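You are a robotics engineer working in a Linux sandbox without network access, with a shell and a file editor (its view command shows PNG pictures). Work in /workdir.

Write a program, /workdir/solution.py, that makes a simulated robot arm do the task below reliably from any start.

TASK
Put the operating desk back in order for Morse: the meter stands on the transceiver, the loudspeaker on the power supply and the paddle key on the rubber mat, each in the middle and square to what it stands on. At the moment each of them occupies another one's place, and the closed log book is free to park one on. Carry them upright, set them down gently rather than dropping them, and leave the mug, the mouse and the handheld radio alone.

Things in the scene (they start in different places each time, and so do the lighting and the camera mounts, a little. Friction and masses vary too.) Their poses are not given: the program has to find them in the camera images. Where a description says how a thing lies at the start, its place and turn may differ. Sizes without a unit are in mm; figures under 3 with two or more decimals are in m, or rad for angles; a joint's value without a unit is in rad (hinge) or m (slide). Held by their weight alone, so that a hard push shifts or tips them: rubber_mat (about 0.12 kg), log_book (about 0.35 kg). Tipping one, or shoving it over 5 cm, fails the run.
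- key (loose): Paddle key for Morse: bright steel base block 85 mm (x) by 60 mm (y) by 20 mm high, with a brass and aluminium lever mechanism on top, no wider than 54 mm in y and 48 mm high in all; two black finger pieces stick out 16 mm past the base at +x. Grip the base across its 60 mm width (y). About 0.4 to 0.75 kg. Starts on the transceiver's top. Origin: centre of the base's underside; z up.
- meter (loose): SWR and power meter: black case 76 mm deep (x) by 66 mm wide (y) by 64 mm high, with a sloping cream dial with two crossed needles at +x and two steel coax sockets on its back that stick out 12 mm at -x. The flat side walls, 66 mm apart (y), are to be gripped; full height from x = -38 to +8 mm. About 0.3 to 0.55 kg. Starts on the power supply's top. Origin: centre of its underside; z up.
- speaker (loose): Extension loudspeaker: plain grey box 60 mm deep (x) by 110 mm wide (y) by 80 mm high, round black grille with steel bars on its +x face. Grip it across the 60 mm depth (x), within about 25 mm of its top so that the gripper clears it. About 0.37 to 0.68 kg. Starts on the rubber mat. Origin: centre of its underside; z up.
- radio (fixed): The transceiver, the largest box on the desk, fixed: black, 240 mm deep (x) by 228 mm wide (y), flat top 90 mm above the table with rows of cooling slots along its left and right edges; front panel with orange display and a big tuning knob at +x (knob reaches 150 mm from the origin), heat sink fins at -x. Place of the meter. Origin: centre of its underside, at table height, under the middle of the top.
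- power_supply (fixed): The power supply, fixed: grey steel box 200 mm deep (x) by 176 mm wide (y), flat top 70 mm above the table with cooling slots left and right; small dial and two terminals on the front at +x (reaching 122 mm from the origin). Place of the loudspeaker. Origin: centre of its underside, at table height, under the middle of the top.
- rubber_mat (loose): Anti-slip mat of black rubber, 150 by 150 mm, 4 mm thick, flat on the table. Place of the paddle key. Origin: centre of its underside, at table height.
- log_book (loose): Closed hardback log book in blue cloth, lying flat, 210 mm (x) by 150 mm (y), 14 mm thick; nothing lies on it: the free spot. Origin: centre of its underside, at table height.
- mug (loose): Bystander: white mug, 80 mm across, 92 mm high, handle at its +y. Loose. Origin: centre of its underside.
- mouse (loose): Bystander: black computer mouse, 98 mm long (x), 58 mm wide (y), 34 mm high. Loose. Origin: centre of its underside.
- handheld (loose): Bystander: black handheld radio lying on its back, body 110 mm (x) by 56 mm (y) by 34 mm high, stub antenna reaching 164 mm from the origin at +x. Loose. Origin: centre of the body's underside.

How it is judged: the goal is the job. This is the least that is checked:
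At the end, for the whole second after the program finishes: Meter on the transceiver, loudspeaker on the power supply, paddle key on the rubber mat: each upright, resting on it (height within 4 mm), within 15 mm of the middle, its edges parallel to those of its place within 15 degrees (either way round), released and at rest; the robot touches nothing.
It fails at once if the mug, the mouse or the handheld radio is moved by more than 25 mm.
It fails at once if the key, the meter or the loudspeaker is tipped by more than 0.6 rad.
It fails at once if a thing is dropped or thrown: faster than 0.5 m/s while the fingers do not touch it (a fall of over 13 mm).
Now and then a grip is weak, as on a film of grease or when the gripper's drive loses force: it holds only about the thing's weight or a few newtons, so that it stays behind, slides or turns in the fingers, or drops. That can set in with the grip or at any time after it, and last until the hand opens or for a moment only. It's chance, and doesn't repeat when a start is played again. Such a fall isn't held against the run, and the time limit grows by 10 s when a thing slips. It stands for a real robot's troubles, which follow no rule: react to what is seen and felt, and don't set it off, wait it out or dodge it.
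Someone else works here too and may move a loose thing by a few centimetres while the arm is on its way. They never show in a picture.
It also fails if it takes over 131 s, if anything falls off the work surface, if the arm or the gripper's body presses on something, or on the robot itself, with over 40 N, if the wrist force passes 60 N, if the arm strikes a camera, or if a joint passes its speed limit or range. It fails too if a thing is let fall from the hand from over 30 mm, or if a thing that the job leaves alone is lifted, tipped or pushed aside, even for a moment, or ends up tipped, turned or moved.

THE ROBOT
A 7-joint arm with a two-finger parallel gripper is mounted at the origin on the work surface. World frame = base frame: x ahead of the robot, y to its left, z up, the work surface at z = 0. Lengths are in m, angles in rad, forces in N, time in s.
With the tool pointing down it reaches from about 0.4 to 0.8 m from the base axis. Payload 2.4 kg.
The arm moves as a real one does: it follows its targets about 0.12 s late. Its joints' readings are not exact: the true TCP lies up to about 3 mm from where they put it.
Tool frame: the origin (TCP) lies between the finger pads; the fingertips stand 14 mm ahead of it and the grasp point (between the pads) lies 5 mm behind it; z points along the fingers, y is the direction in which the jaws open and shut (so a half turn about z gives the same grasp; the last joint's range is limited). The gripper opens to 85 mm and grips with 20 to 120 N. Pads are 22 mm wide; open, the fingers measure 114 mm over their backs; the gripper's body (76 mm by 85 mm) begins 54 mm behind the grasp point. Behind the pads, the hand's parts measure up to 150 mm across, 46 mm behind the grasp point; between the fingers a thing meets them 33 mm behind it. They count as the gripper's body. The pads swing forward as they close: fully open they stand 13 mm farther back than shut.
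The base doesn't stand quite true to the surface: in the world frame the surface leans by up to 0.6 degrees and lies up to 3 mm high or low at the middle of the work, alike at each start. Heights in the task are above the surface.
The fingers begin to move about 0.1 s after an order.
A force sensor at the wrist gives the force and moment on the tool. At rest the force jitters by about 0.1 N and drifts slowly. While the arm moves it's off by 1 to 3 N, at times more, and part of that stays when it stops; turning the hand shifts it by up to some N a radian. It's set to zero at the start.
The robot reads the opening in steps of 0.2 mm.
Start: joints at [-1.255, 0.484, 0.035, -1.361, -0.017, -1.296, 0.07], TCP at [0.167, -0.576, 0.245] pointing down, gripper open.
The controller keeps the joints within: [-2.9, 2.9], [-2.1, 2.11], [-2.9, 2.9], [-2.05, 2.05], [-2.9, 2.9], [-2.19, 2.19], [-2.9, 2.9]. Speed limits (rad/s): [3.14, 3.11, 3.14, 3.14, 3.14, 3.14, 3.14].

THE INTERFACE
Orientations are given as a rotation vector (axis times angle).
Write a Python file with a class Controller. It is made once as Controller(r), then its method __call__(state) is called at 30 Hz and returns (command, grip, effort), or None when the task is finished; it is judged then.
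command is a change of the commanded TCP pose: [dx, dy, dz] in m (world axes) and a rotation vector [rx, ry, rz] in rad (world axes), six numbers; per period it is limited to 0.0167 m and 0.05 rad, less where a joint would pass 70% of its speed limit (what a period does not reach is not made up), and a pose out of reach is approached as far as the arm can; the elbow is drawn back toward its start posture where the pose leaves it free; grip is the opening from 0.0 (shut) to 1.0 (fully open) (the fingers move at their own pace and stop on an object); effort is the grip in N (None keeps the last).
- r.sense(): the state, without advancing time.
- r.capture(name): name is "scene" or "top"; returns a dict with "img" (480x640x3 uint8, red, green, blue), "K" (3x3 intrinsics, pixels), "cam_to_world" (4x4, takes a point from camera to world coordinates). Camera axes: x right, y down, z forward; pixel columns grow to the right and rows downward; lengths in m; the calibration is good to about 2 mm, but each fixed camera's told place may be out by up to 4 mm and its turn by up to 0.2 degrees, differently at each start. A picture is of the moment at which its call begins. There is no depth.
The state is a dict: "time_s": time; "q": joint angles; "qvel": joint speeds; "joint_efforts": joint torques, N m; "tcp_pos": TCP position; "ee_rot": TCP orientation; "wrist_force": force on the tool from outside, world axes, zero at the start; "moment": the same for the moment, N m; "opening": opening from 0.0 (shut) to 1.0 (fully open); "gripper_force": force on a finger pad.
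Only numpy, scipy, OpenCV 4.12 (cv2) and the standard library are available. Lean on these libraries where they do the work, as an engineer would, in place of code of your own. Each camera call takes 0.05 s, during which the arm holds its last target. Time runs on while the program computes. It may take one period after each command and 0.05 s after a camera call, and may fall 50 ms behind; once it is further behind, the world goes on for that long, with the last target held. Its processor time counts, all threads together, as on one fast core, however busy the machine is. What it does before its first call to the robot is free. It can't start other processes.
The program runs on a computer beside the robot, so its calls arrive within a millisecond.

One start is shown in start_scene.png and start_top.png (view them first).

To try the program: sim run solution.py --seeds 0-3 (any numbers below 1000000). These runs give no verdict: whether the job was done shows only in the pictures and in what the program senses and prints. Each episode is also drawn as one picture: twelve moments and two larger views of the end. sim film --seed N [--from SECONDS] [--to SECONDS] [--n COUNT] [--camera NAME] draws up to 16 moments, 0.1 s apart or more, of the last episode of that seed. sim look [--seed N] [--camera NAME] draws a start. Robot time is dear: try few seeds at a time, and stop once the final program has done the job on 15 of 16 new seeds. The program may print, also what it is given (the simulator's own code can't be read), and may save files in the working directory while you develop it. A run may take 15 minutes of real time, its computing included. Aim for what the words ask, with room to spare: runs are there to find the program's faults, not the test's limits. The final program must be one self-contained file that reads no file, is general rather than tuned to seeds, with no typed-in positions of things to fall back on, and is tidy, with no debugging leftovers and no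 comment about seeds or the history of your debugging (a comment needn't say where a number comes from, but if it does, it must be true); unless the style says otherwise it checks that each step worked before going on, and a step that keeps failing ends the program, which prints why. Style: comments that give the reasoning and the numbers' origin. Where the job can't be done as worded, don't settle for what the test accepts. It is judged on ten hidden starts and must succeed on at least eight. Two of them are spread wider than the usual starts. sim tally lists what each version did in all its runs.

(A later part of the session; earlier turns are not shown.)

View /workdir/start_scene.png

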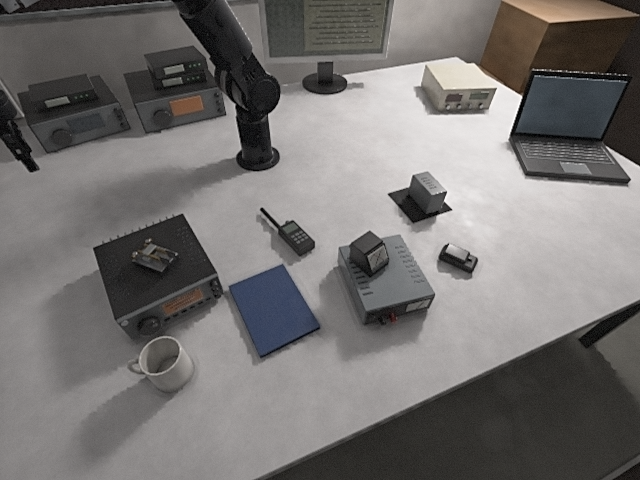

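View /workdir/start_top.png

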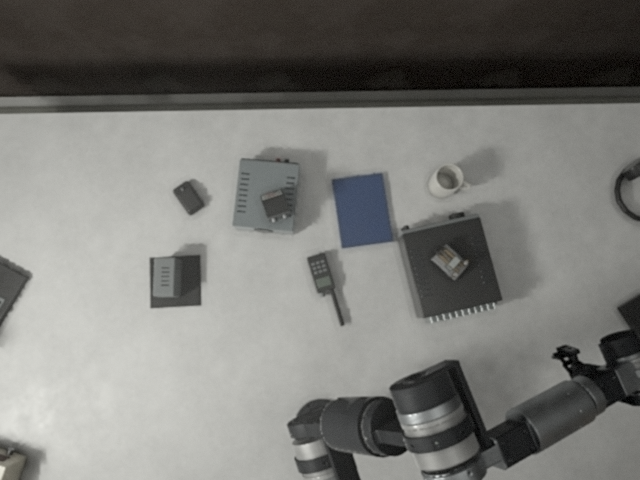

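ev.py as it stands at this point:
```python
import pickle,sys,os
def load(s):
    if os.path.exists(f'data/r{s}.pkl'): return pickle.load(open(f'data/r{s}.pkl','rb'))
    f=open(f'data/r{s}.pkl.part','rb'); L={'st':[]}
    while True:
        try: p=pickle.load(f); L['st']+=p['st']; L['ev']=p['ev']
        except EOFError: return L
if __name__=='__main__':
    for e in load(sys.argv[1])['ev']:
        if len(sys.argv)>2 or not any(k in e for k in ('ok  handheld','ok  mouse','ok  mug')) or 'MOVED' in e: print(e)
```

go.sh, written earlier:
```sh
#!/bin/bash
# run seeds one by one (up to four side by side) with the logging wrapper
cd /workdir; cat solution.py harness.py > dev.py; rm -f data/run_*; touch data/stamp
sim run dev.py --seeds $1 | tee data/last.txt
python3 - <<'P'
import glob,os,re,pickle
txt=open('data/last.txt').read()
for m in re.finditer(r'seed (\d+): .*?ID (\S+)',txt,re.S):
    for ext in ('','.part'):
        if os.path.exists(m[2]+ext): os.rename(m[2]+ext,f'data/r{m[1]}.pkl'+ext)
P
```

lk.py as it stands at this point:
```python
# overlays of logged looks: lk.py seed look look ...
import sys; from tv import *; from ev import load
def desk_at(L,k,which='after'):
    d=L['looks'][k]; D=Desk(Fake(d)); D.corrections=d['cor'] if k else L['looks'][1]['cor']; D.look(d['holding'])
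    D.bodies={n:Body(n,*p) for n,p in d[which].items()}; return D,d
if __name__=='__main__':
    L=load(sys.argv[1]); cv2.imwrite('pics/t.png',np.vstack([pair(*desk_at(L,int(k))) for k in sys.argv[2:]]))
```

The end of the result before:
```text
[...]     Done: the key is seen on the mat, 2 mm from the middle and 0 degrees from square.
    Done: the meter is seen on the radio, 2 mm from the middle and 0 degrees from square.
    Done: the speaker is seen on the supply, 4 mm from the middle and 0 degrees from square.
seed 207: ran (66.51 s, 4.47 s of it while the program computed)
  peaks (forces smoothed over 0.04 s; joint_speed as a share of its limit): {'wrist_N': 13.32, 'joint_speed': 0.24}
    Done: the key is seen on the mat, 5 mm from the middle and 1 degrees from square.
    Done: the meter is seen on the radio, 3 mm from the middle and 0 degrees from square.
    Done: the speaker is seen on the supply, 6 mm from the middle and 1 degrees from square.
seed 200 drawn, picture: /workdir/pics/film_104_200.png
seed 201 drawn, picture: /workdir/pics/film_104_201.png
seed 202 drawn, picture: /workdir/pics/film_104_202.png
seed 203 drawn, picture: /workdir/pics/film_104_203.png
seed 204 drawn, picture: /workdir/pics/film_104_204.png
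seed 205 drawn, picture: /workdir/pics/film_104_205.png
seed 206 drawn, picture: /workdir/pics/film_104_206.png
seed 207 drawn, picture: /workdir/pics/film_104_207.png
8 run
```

```bash
cd /workdir; ./go.sh 202-203 | cut -c1-200; python3 - <<'E'
from ev import load
import glob,re,numpy as np
g=sorted(float(e.split()[4]) for s in re.findall(r'r(\d+)\.pkl',' '.join(glob.glob('data/r*.pkl'))) for e in load(s)['ev'] if ' close ' in e); print(len(g),g[:10],g[-1])
E
sim film --seed 204 --from 52.5 --to 56 --n 12
```

View /workdir/pics/film_104_204.png

```text
seed 202: ran (68.2 s, 4.62 s of it while the program computed)
  peaks (forces smoothed over 0.04 s; joint_speed as a share of its limit): {'wrist_N': 11.2, 'joint_speed': 0.45}
    END [-0.4  0.3] key 1.5mm -0.2deg meter 1.3mm 0.3deg speaker 2.0mm -0.3deg | []
seed 203: ran (69.04 s, 4.66 s of it while the program computed)
  peaks (forces smoothed over 0.04 s; joint_speed as a share of its limit): {'wrist_N': 12.04, 'joint_speed': 0.34}
    END [-1.7 -0.7] key 1.5mm 0.4deg meter 0.6mm -1.4deg speaker 3.2mm 0.6deg | []
2 run
112 [18.0, 53.0, 54.0, 60.0, 61.0, 61.0, 61.0, 62.0, 62.0, 62.0] 74.0
picture: /workdir/pics/part_3_204.png
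```

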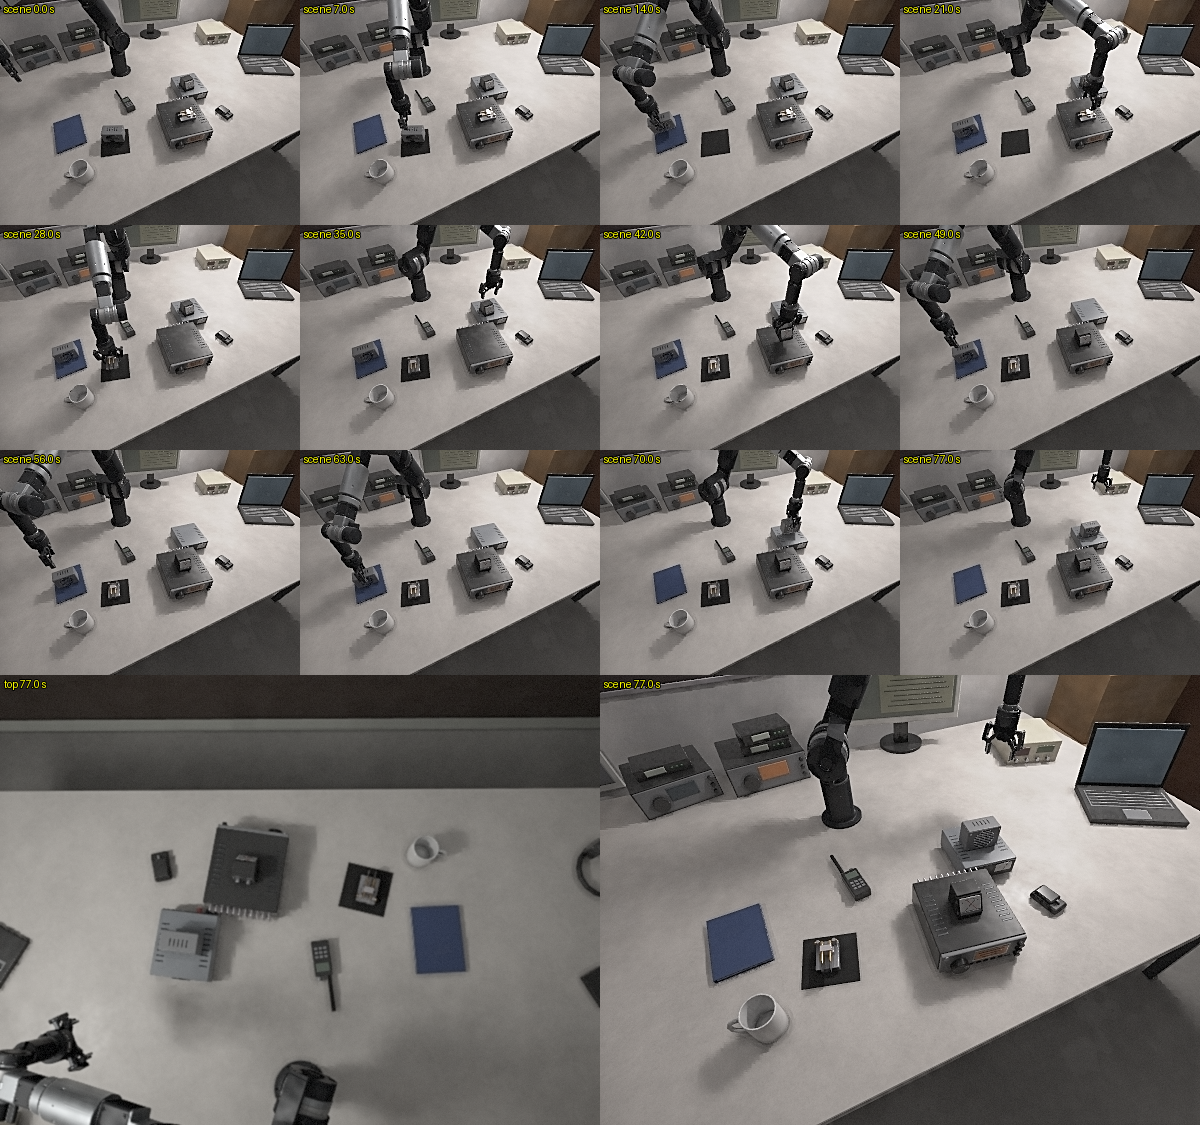

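```bash
cd /workdir; sim run solution.py --seeds 208-215 | tee data/f2.txt | grep -v "printed\|drawn"; python3 - <<'E'
import cv2,glob,numpy as np
t=[]
for s in range(200,216):
    f=sorted(glob.glob(f'pics/film_*_{s}.png'),key=lambda x:int(x.split('_')[1])); f=f[0] if s in(202,203) else f[-1]
    im=cv2.imread(f)[675+110:675+350,110:510]; im=cv2.resize((255*(im/255)**.7).astype('u1'),None,fx=1.25,fy=1.25,interpolation=cv2.INTER_CUBIC); cv2.putText(im,str(s),(4,20),0,.7,(0,0,255),2); t.append(im)
cv2.imwrite('pics/t.png',np.vstack([np.hstack(t[i:i+4]) for i in range(0,16,4)]))
E
sim tally | tail -15; grep -n "seed\|debug\|open(" solution.py; wc -l solution.py
```

View /workdir/pics/t.png

```text
seed 208: ran (68.82 s, 4.78 s of it while the program computed)
  peaks (forces smoothed over 0.04 s; joint_speed as a share of its limit): {'wrist_N': 10.95, 'joint_speed': 0.43}
    Done: the key is seen on the mat, 1 mm from the middle and 1 degrees from square.
    Done: the meter is seen on the radio, 2 mm from the middle and 1 degrees from square.
    Done: the speaker is seen on the supply, 5 mm from the middle and 1 degrees from square.
seed 209: ran (66.95 s, 4.95 s of it while the program computed)
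  peaks (forces smoothed over 0.04 s; joint_speed as a share of its limit): {'wrist_N': 14.37, 'joint_speed': 0.39}
    Done: the key is seen on the mat, 2 mm from the middle and 0 degrees from square.
    Done: the meter is seen on the radio, 4 mm from the middle and 1 degrees from square.
    Done: the speaker is seen on the supply, 6 mm from the middle and 1 degrees from square.
seed 210: ran (75.48 s, 4.51 s of it while the program computed)
  peaks (forces smoothed over 0.04 s; joint_speed as a share of its limit): {'wrist_N': 11.02, 'joint_speed': 0.42}
    At 45 s the key is gripped too weakly to be lifted; trying again.
    Done: the key is seen on the mat, 2 mm from the middle and 0 degrees from square.
    Done: the meter is seen on the radio, 1 mm from the middle and 1 degrees from square.
    Done: the speaker is seen on the supply, 2 mm from the middle and 1 degrees from square.
seed 211: ran (66.51 s, 4.38 s of it while the program computed)
  peaks (forces smoothed over 0.04 s; joint_speed as a share of its limit): {'wrist_N': 18.42, 'joint_speed': 0.27}
    Done: the key is seen on the mat, 5 mm from the middle and 0 degrees from square.
    Done: the meter is seen on the radio, 1 mm from the middle and 0 degrees from square.
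    Done: the speaker is seen on the supply, 4 mm from the middle and 3 degrees from square.
seed 212: ran (67.49 s, 4.69 s of it while the program computed)
  peaks (forces smoothed over 0.04 s; joint_speed as a share of its limit): {'wrist_N': 12.12, 'joint_speed': 0.42}
    Done: the key is seen on the mat, 3 mm from the middle and 0 degrees from square.
    Done: the meter is seen on the radio, 2 mm from the middle and 1 degrees from square.
    Done: the speaker is seen on the supply, 2 mm from the middle and 0 degrees from square.
seed 213: ran (66.47 s, 4.53 s of it while the program computed)
  peaks (forces smoothed over 0.04 s; joint_speed as a share of its limit): {'wrist_N': 8.38, 'joint_speed': 0.42}
    Done: the key is seen on the mat, 3 mm from the middle and 0 degrees from square.
    Done: the meter is seen on the radio, 2 mm from the middle and 1 degrees from square.
    Done: the speaker is seen on the supply, 4 mm from the middle and 4 degrees from square.
seed 214: ran (71.37 s, 4.93 s of it while the program computed)
  peaks (forces smoothed over 0.04 s; joint_speed as a share of its limit): {'wrist_N': 12.4, 'joint_speed': 0.33}
    At 12 s the key was held too weakly and has been put down; trying again.
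    Done: the key is seen on the mat, 4 mm from the middle and 1 degrees from square.
    Done: the meter is seen on the radio, 4 mm from the middle and 1 degrees from square.
    Done: the speaker is seen on the supply, 4 mm from the middle and 2 degrees from square.
seed 215: ran (67.17 s, 4.77 s of it while the program computed)
  peaks (forces smoothed over 0.04 s; joint_speed as a share of its limit): {'wrist_N': 13.74, 'joint_speed': 0.42}
    Done: the key is seen on the mat, 5 mm from the middle and 0 degrees from square.
    Done: the meter is seen on the radio, 2 mm from the middle and 1 degrees from square.
    Done: the speaker is seen on the supply, 1 mm from the middle and 1 degrees from square.
8 run
version 1, cap.py: 2 runs, on seeds 0-1; peak wrist force 0 N, highest fall 0 mm, largest shift of a thing to be left alone 0 mm
version 2, cap.py: 24 runs, on seeds 0-23; peak wrist force 0 N, highest fall 0 mm, largest shift of a thing to be left alone 0 mm
version 3, probe.py: 1 runs, on seeds 12; peak wrist force 22 N, highest fall 0 mm, largest shift of a thing to be left alone 0 mm
version 4, dev.py: 2 runs, on seeds 0-1; peak wrist force 18 N, highest fall 0 mm, largest shift of a thing to be left alone 0 mm
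version 5, dev.py: 8 runs, on seeds 1-8; peak wrist force 27 N, highest fall 1 mm, largest shift of a thing to be left alone 1 mm
version 6, dev.py: 8 runs, on seeds 9-16; peak wrist force 24 N, highest fall 0 mm, largest shift of a thing to be left alone 1 mm
version 7, dev.py: 4 runs, on seeds 17-20; peak wrist force 22 N, highest fall 95 mm, largest shift of a thing to be left alone 66 mm
version 8, dev.py: 3 runs, on seeds 21-23; peak wrist force 17 N, highest fall 0 mm, largest shift of a thing to be left alone 0 mm
version 9, dev.py: 4 runs, on seeds 24-27; peak wrist force 21 N, highest fall 0 mm, largest shift of a thing to be left alone 9 mm
version 10, cap.py: 40 runs, on seeds 100-139; peak wrist force 0 N, highest fall 0 mm, largest shift of a thing to be left alone 0 mm
version 11, solution.py as it stands: 16 runs, on seeds 200-215; peak wrist force 20 N, highest fall 0 mm, largest shift of a thing to be left alone 1 mm
version 12, dev.py: 2 runs, on seeds 202-203; peak wrist force 12 N, highest fall 0 mm, largest shift of a thing to be left alone 0 mm
766:    def open(self):
1001:        yield from arm.open()
1013:            yield from arm.open()
1016:            yield from arm.open()
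1037 solution.py
```

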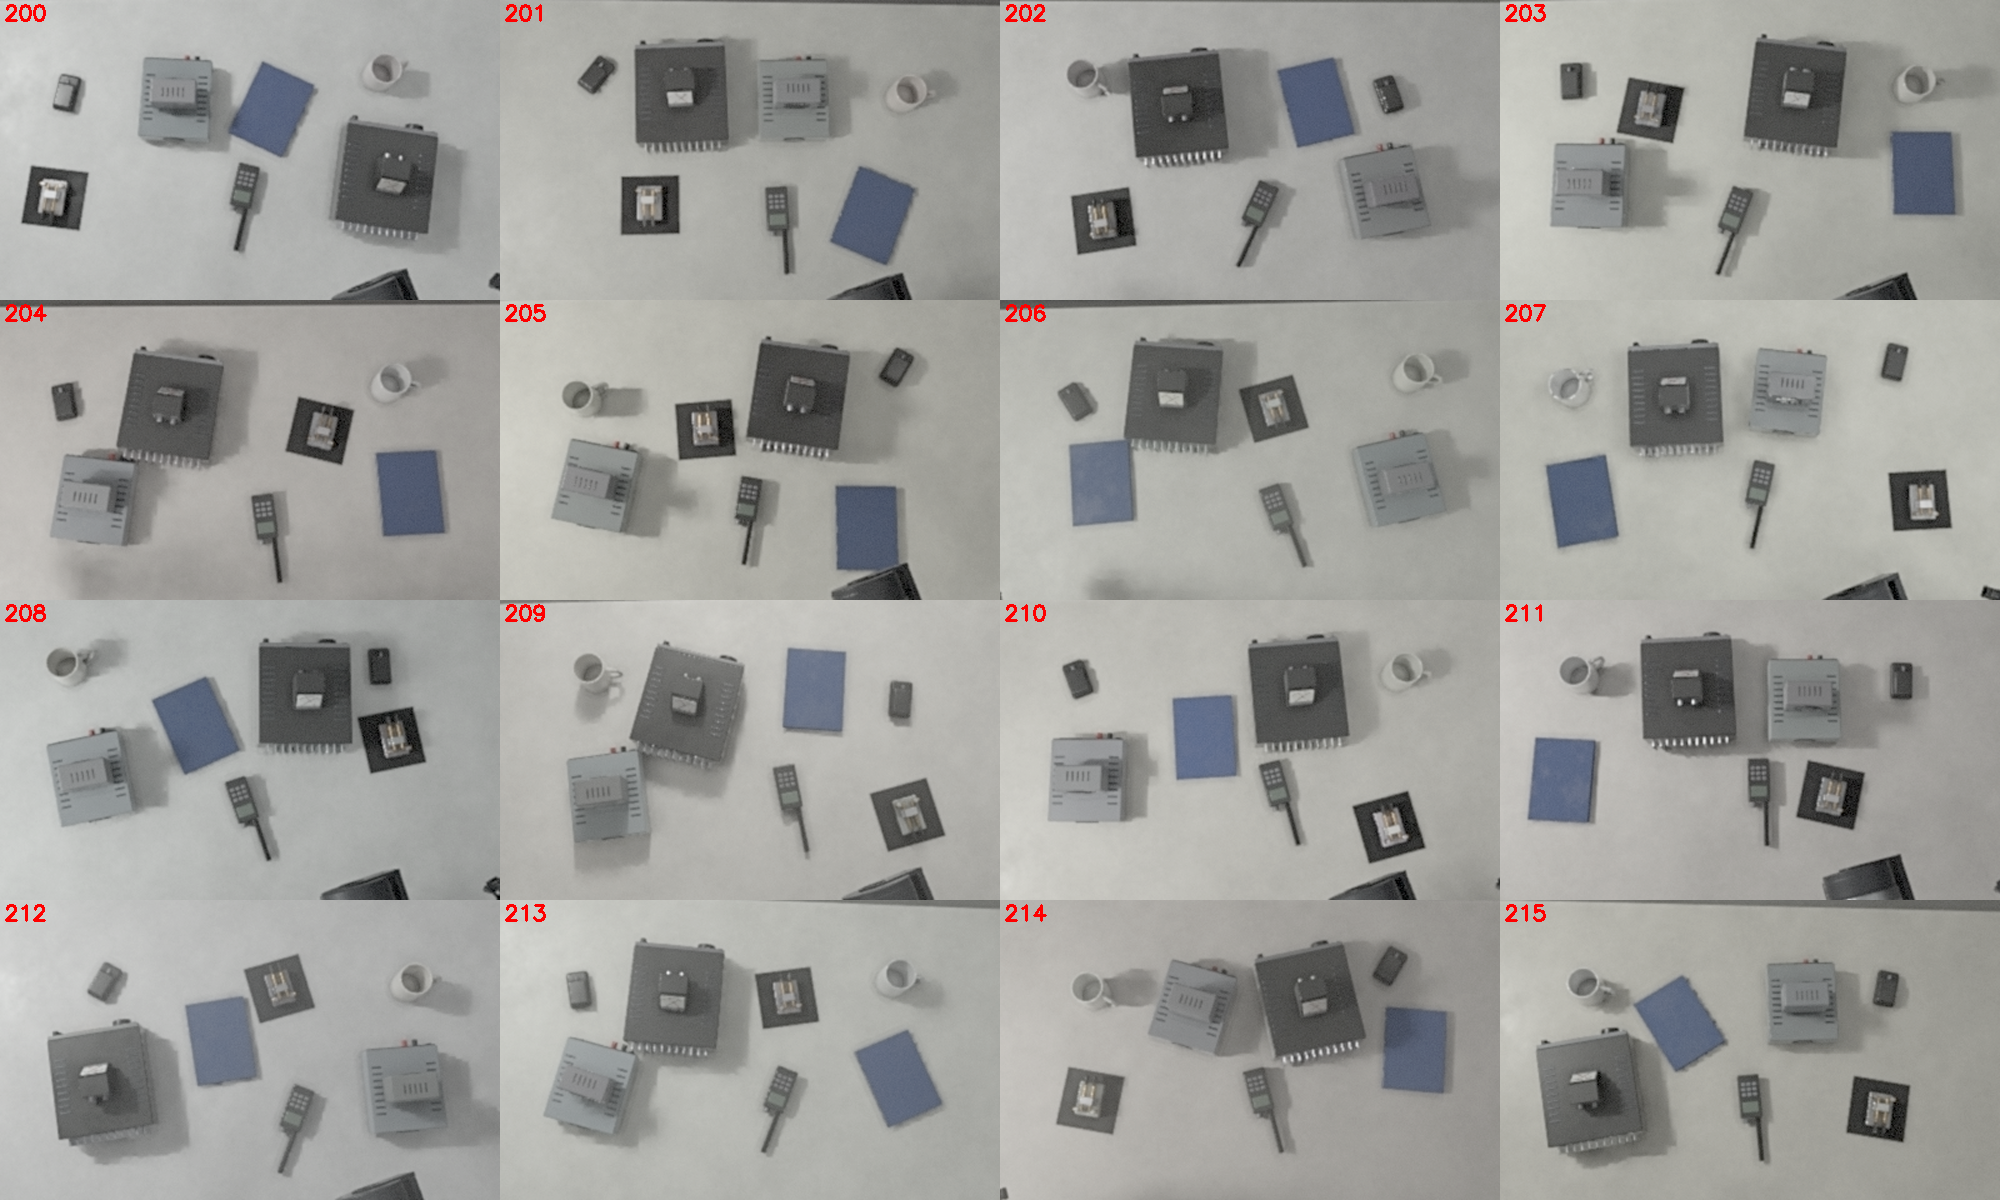

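```bash
cd /workdir; python3 - <<'E'
from lk import *
t=[]
for s in (24,25,26,27):
    L=load(s); a,b=L['looks'][0],L['looks'][-1]
    print(s,{n:round(1e3*np.linalg.norm(a['after'][n][0]-b['after'][n][0]),1) for n in a['after'] if n not in BELONGS_ON})
    print('   ',[e for e in L['ev'] if ' close ' in e or ('feel_down True' in e and 0)])
    x,y=(cv2.GaussianBlur(d['top']['img'].mean(2),(0,0),.7) for d in (a,b)); y*=np.median(x)/np.median(y)
    t.append(cv2.resize(np.dstack([y,y,x]).clip(0,255).astype('u1')[120:380,110:530],None,fx=2.2,fy=2.2))
cv2.imwrite('pics/t.png',np.vstack([np.hstack(t[:2]),np.hstack(t[2:])]))
E
wc -c solution.py; grep -c '^$' solution.py; grep -n "^class \|^def \|^# ---" solution.py
```

View /workdir/pics/t.png

```text
24 {'radio': np.float64(0.0), 'supply': np.float64(0.0), 'book': np.float64(6.7), 'mat': np.float64(0.1), 'handheld': np.float64(0.0), 'mouse': np.float64(5.2), 'mug': np.float64(2.8)}
    ['11.8 close 59.2 mm 63 N F [ 0.657 -8.104  5.658]', '27.5 close 58.1 mm 64 N F [-1.354 -0.182  5.779]', '42.5 close 65.2 mm 65 N F [ 1.55  -0.612  3.899]', '57.7 close 59.1 mm 64 N F [ 4.375 -0.181  4.929]', '74.3 close 59.1 mm 65 N F [ 1.708 -0.444  3.805]']
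25 {'radio': np.float64(0.0), 'supply': np.float64(0.0), 'book': np.float64(0.1), 'mat': np.float64(0.3), 'handheld': np.float64(1.8), 'mouse': np.float64(2.5), 'mug': np.float64(0.0)}
    ['10.7 close 59.2 mm 63 N F [5.812 0.658 5.282]', '27.1 close 58.3 mm 61 N F [-1.222  3.285 13.541]', '44.4 close 65.0 mm 65 N F [-0.908  2.25   6.054]', '61.8 close 59.2 mm 65 N F [1.262 0.475 1.436]']
26 {'radio': np.float64(0.0), 'supply': np.float64(0.0), 'book': np.float64(8.9), 'mat': np.float64(0.1), 'handheld': np.float64(0.0), 'mouse': np.float64(2.5), 'mug': np.float64(2.8)}
    ['11.8 close 59.2 mm 62 N F [3.052 0.64  9.744]', '28.9 close 58.1 mm 66 N F [-0.221  1.672  4.954]', '42.4 close 65.0 mm 66 N F [-0.861  1.961  3.714]', '57.6 close 59.4 mm 60 N F [-0.514  0.768 14.9  ]', '73.7 close 59.1 mm 65 N F [ 5.716 -1.361  4.634]']
27 {'radio': np.float64(0.0), 'supply': np.float64(0.0), 'book': np.float64(0.3), 'mat': np.float64(0.1), 'handheld': np.float64(2.8), 'mouse': np.float64(0.0), 'mug': np.float64(2.5)}
    ['19.0 close 58.1 mm 66 N F [-0.999  2.829  5.463]', '33.2 close 65.2 mm 54 N F [0.352 0.109 0.933]', '48.2 close 59.2 mm 62 N F [ 7.888 -4.678 12.651]', '63.0 close 58.1 mm 65 N F [-2.513  3.485  7.921]', '77.6 close 59.2 mm 63 N F [-8.205  2.077  4.898]']
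51320 solution.py
176
29:class Failure(Exception):
33:class Setback(Exception):
41:def desk_z(x, y):
46:def rot_z(angle):
51:def wrap(angle, period=2 * np.pi):
55:def ramp(value, zero, one):
59:def grid(half, step):
64:def azimuth(point):
68:# ------------------------------------------------------------------------------------------ shapes and grips
75:class Shape:
123:def make_shapes():
186:class Grip:
206:class Body:
244:# ---------------------------------------------------------------------------------------------------- vision
254:class View:
369:def evidence(views, body, others):
380:def sweep(views, body, half, step, turns, wide):
392:def search(views, guesses, half, turn=np.pi, allowed=lambda body: True, keep=5, scouts=None):
411:def refine(views, bodies, others=(), align=False):
438:def arm_blinds(state, holding):
466:class Desk:
573:# -------------------------------------------------------------------------------------------- carrying route
579:def carry_route(desk, name, start, goal):
638:def arc_lengths(points):
642:def points_at(points, lengths, wanted):
646:def resample(points, step):
651:# ------------------------------------------------------------------------------------------------------- arm
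657:class Arm:
778:# ------------------------------------------------------------------------------------------------------- job
790:class Controller:
```

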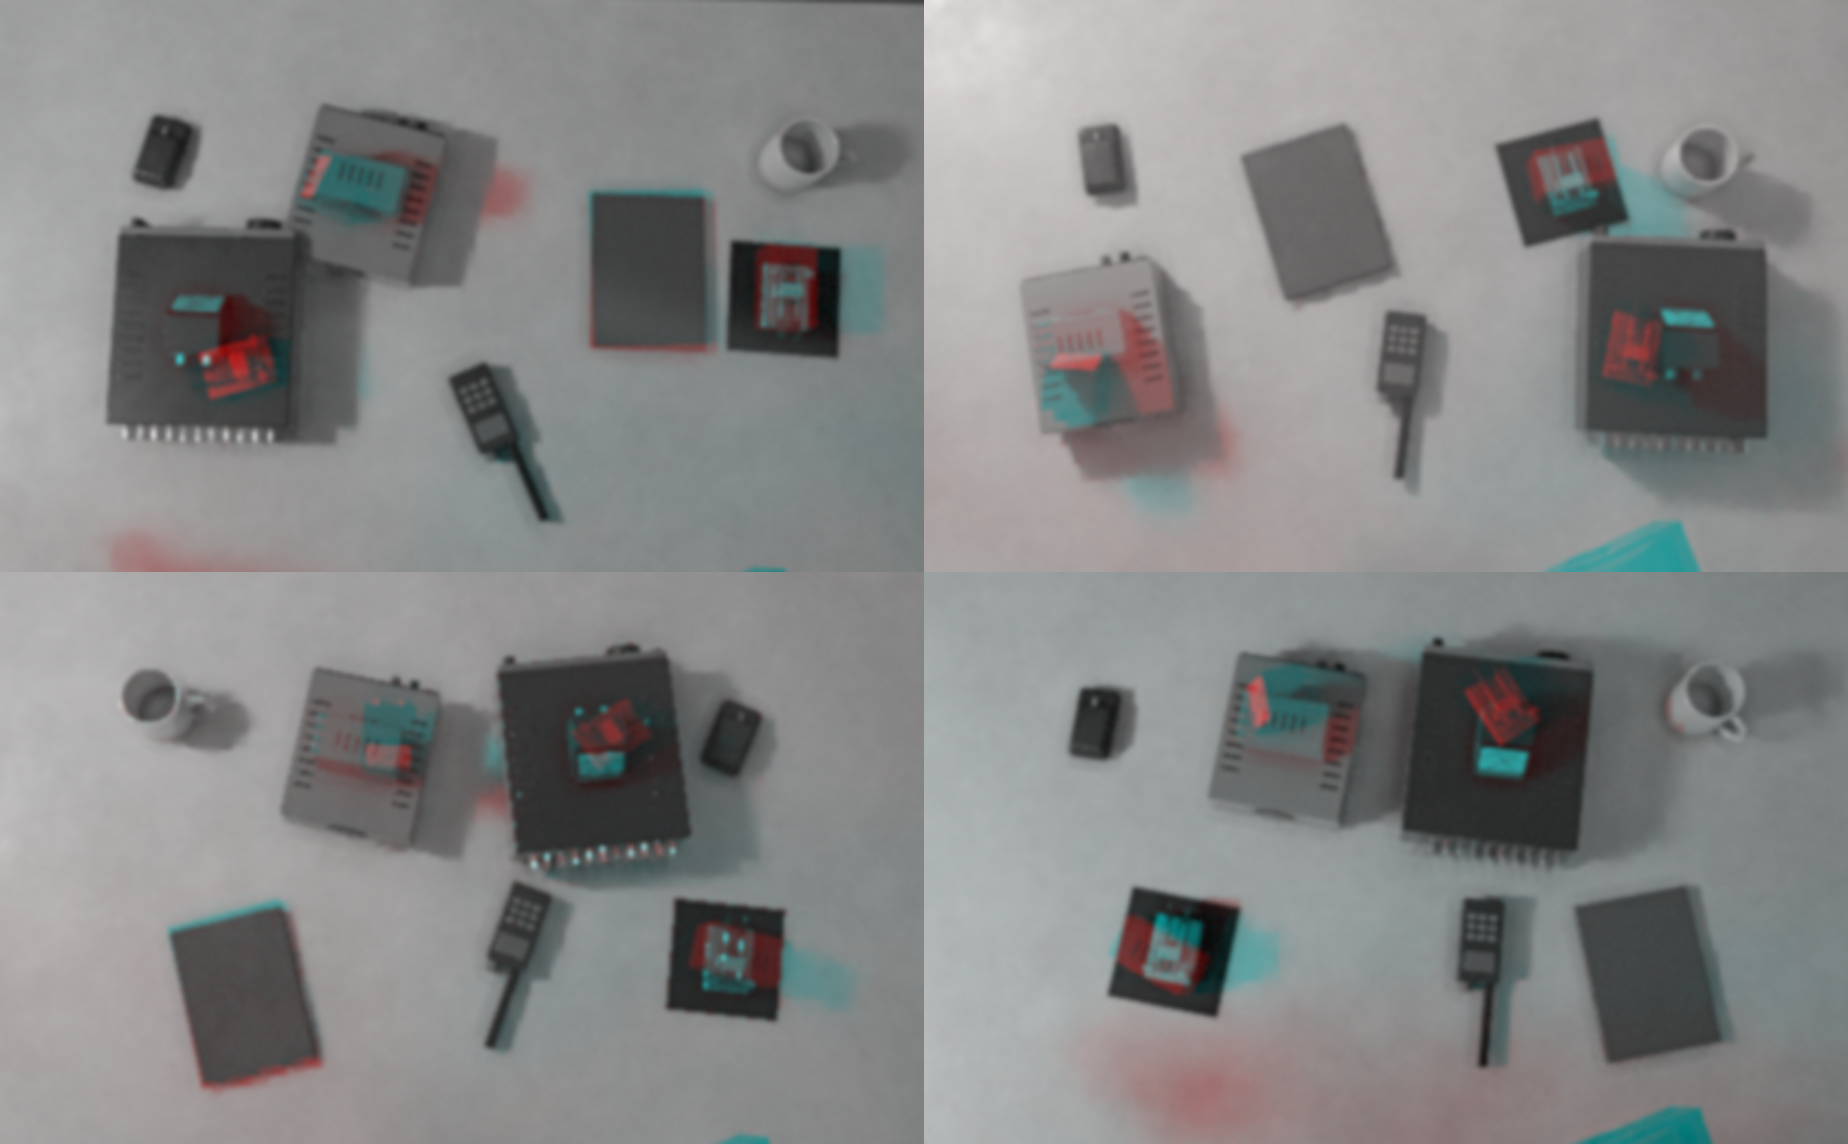

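```bash
cd /workdir && python3 -c "import ast;ast.parse(open('solution.py').read());print('parses')" && wc -l solution.py && grep -niE "seed|debug|open\(|imwrite|np\.load|np\.save" solution.py; sim tally
```

```text
parses
1037 solution.py
766:    def open(self):
1001:        yield from arm.open()
1013:            yield from arm.open()
1016:            yield from arm.open()
version 1, cap.py: 2 runs, on seeds 0-1; peak wrist force 0 N, highest fall 0 mm, largest shift of a thing to be left alone 0 mm
version 2, cap.py: 24 runs, on seeds 0-23; peak wrist force 0 N, highest fall 0 mm, largest shift of a thing to be left alone 0 mm
version 3, probe.py: 1 runs, on seeds 12; peak wrist force 22 N, highest fall 0 mm, largest shift of a thing to be left alone 0 mm
version 4, dev.py: 2 runs, on seeds 0-1; peak wrist force 18 N, highest fall 0 mm, largest shift of a thing to be left alone 0 mm
version 5, dev.py: 8 runs, on seeds 1-8; peak wrist force 27 N, highest fall 1 mm, largest shift of a thing to be left alone 1 mm
version 6, dev.py: 8 runs, on seeds 9-16; peak wrist force 24 N, highest fall 0 mm, largest shift of a thing to be left alone 1 mm
version 7, dev.py: 4 runs, on seeds 17-20; peak wrist force 22 N, highest fall 95 mm, largest shift of a thing to be left alone 66 mm
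version 8, dev.py: 3 runs, on seeds 21-23; peak wrist force 17 N, highest fall 0 mm, largest shift of a thing to be left alone 0 mm
version 9, dev.py: 4 runs, on seeds 24-27; peak wrist force 21 N, highest fall 0 mm, largest shift of a thing to be left alone 9 mm
version 10, cap.py: 40 runs, on seeds 100-139; peak wrist force 0 N, highest fall 0 mm, largest shift of a thing to be left alone 0 mm
version 11, solution.py as it stands: 16 runs, on seeds 200-215; peak wrist force 20 N, highest fall 0 mm, largest shift of a thing to be left alone 1 mm
version 12, dev.py: 2 runs, on seeds 202-203; peak wrist force 12 N, highest fall 0 mm, largest shift of a thing to be left alone 0 mm
```

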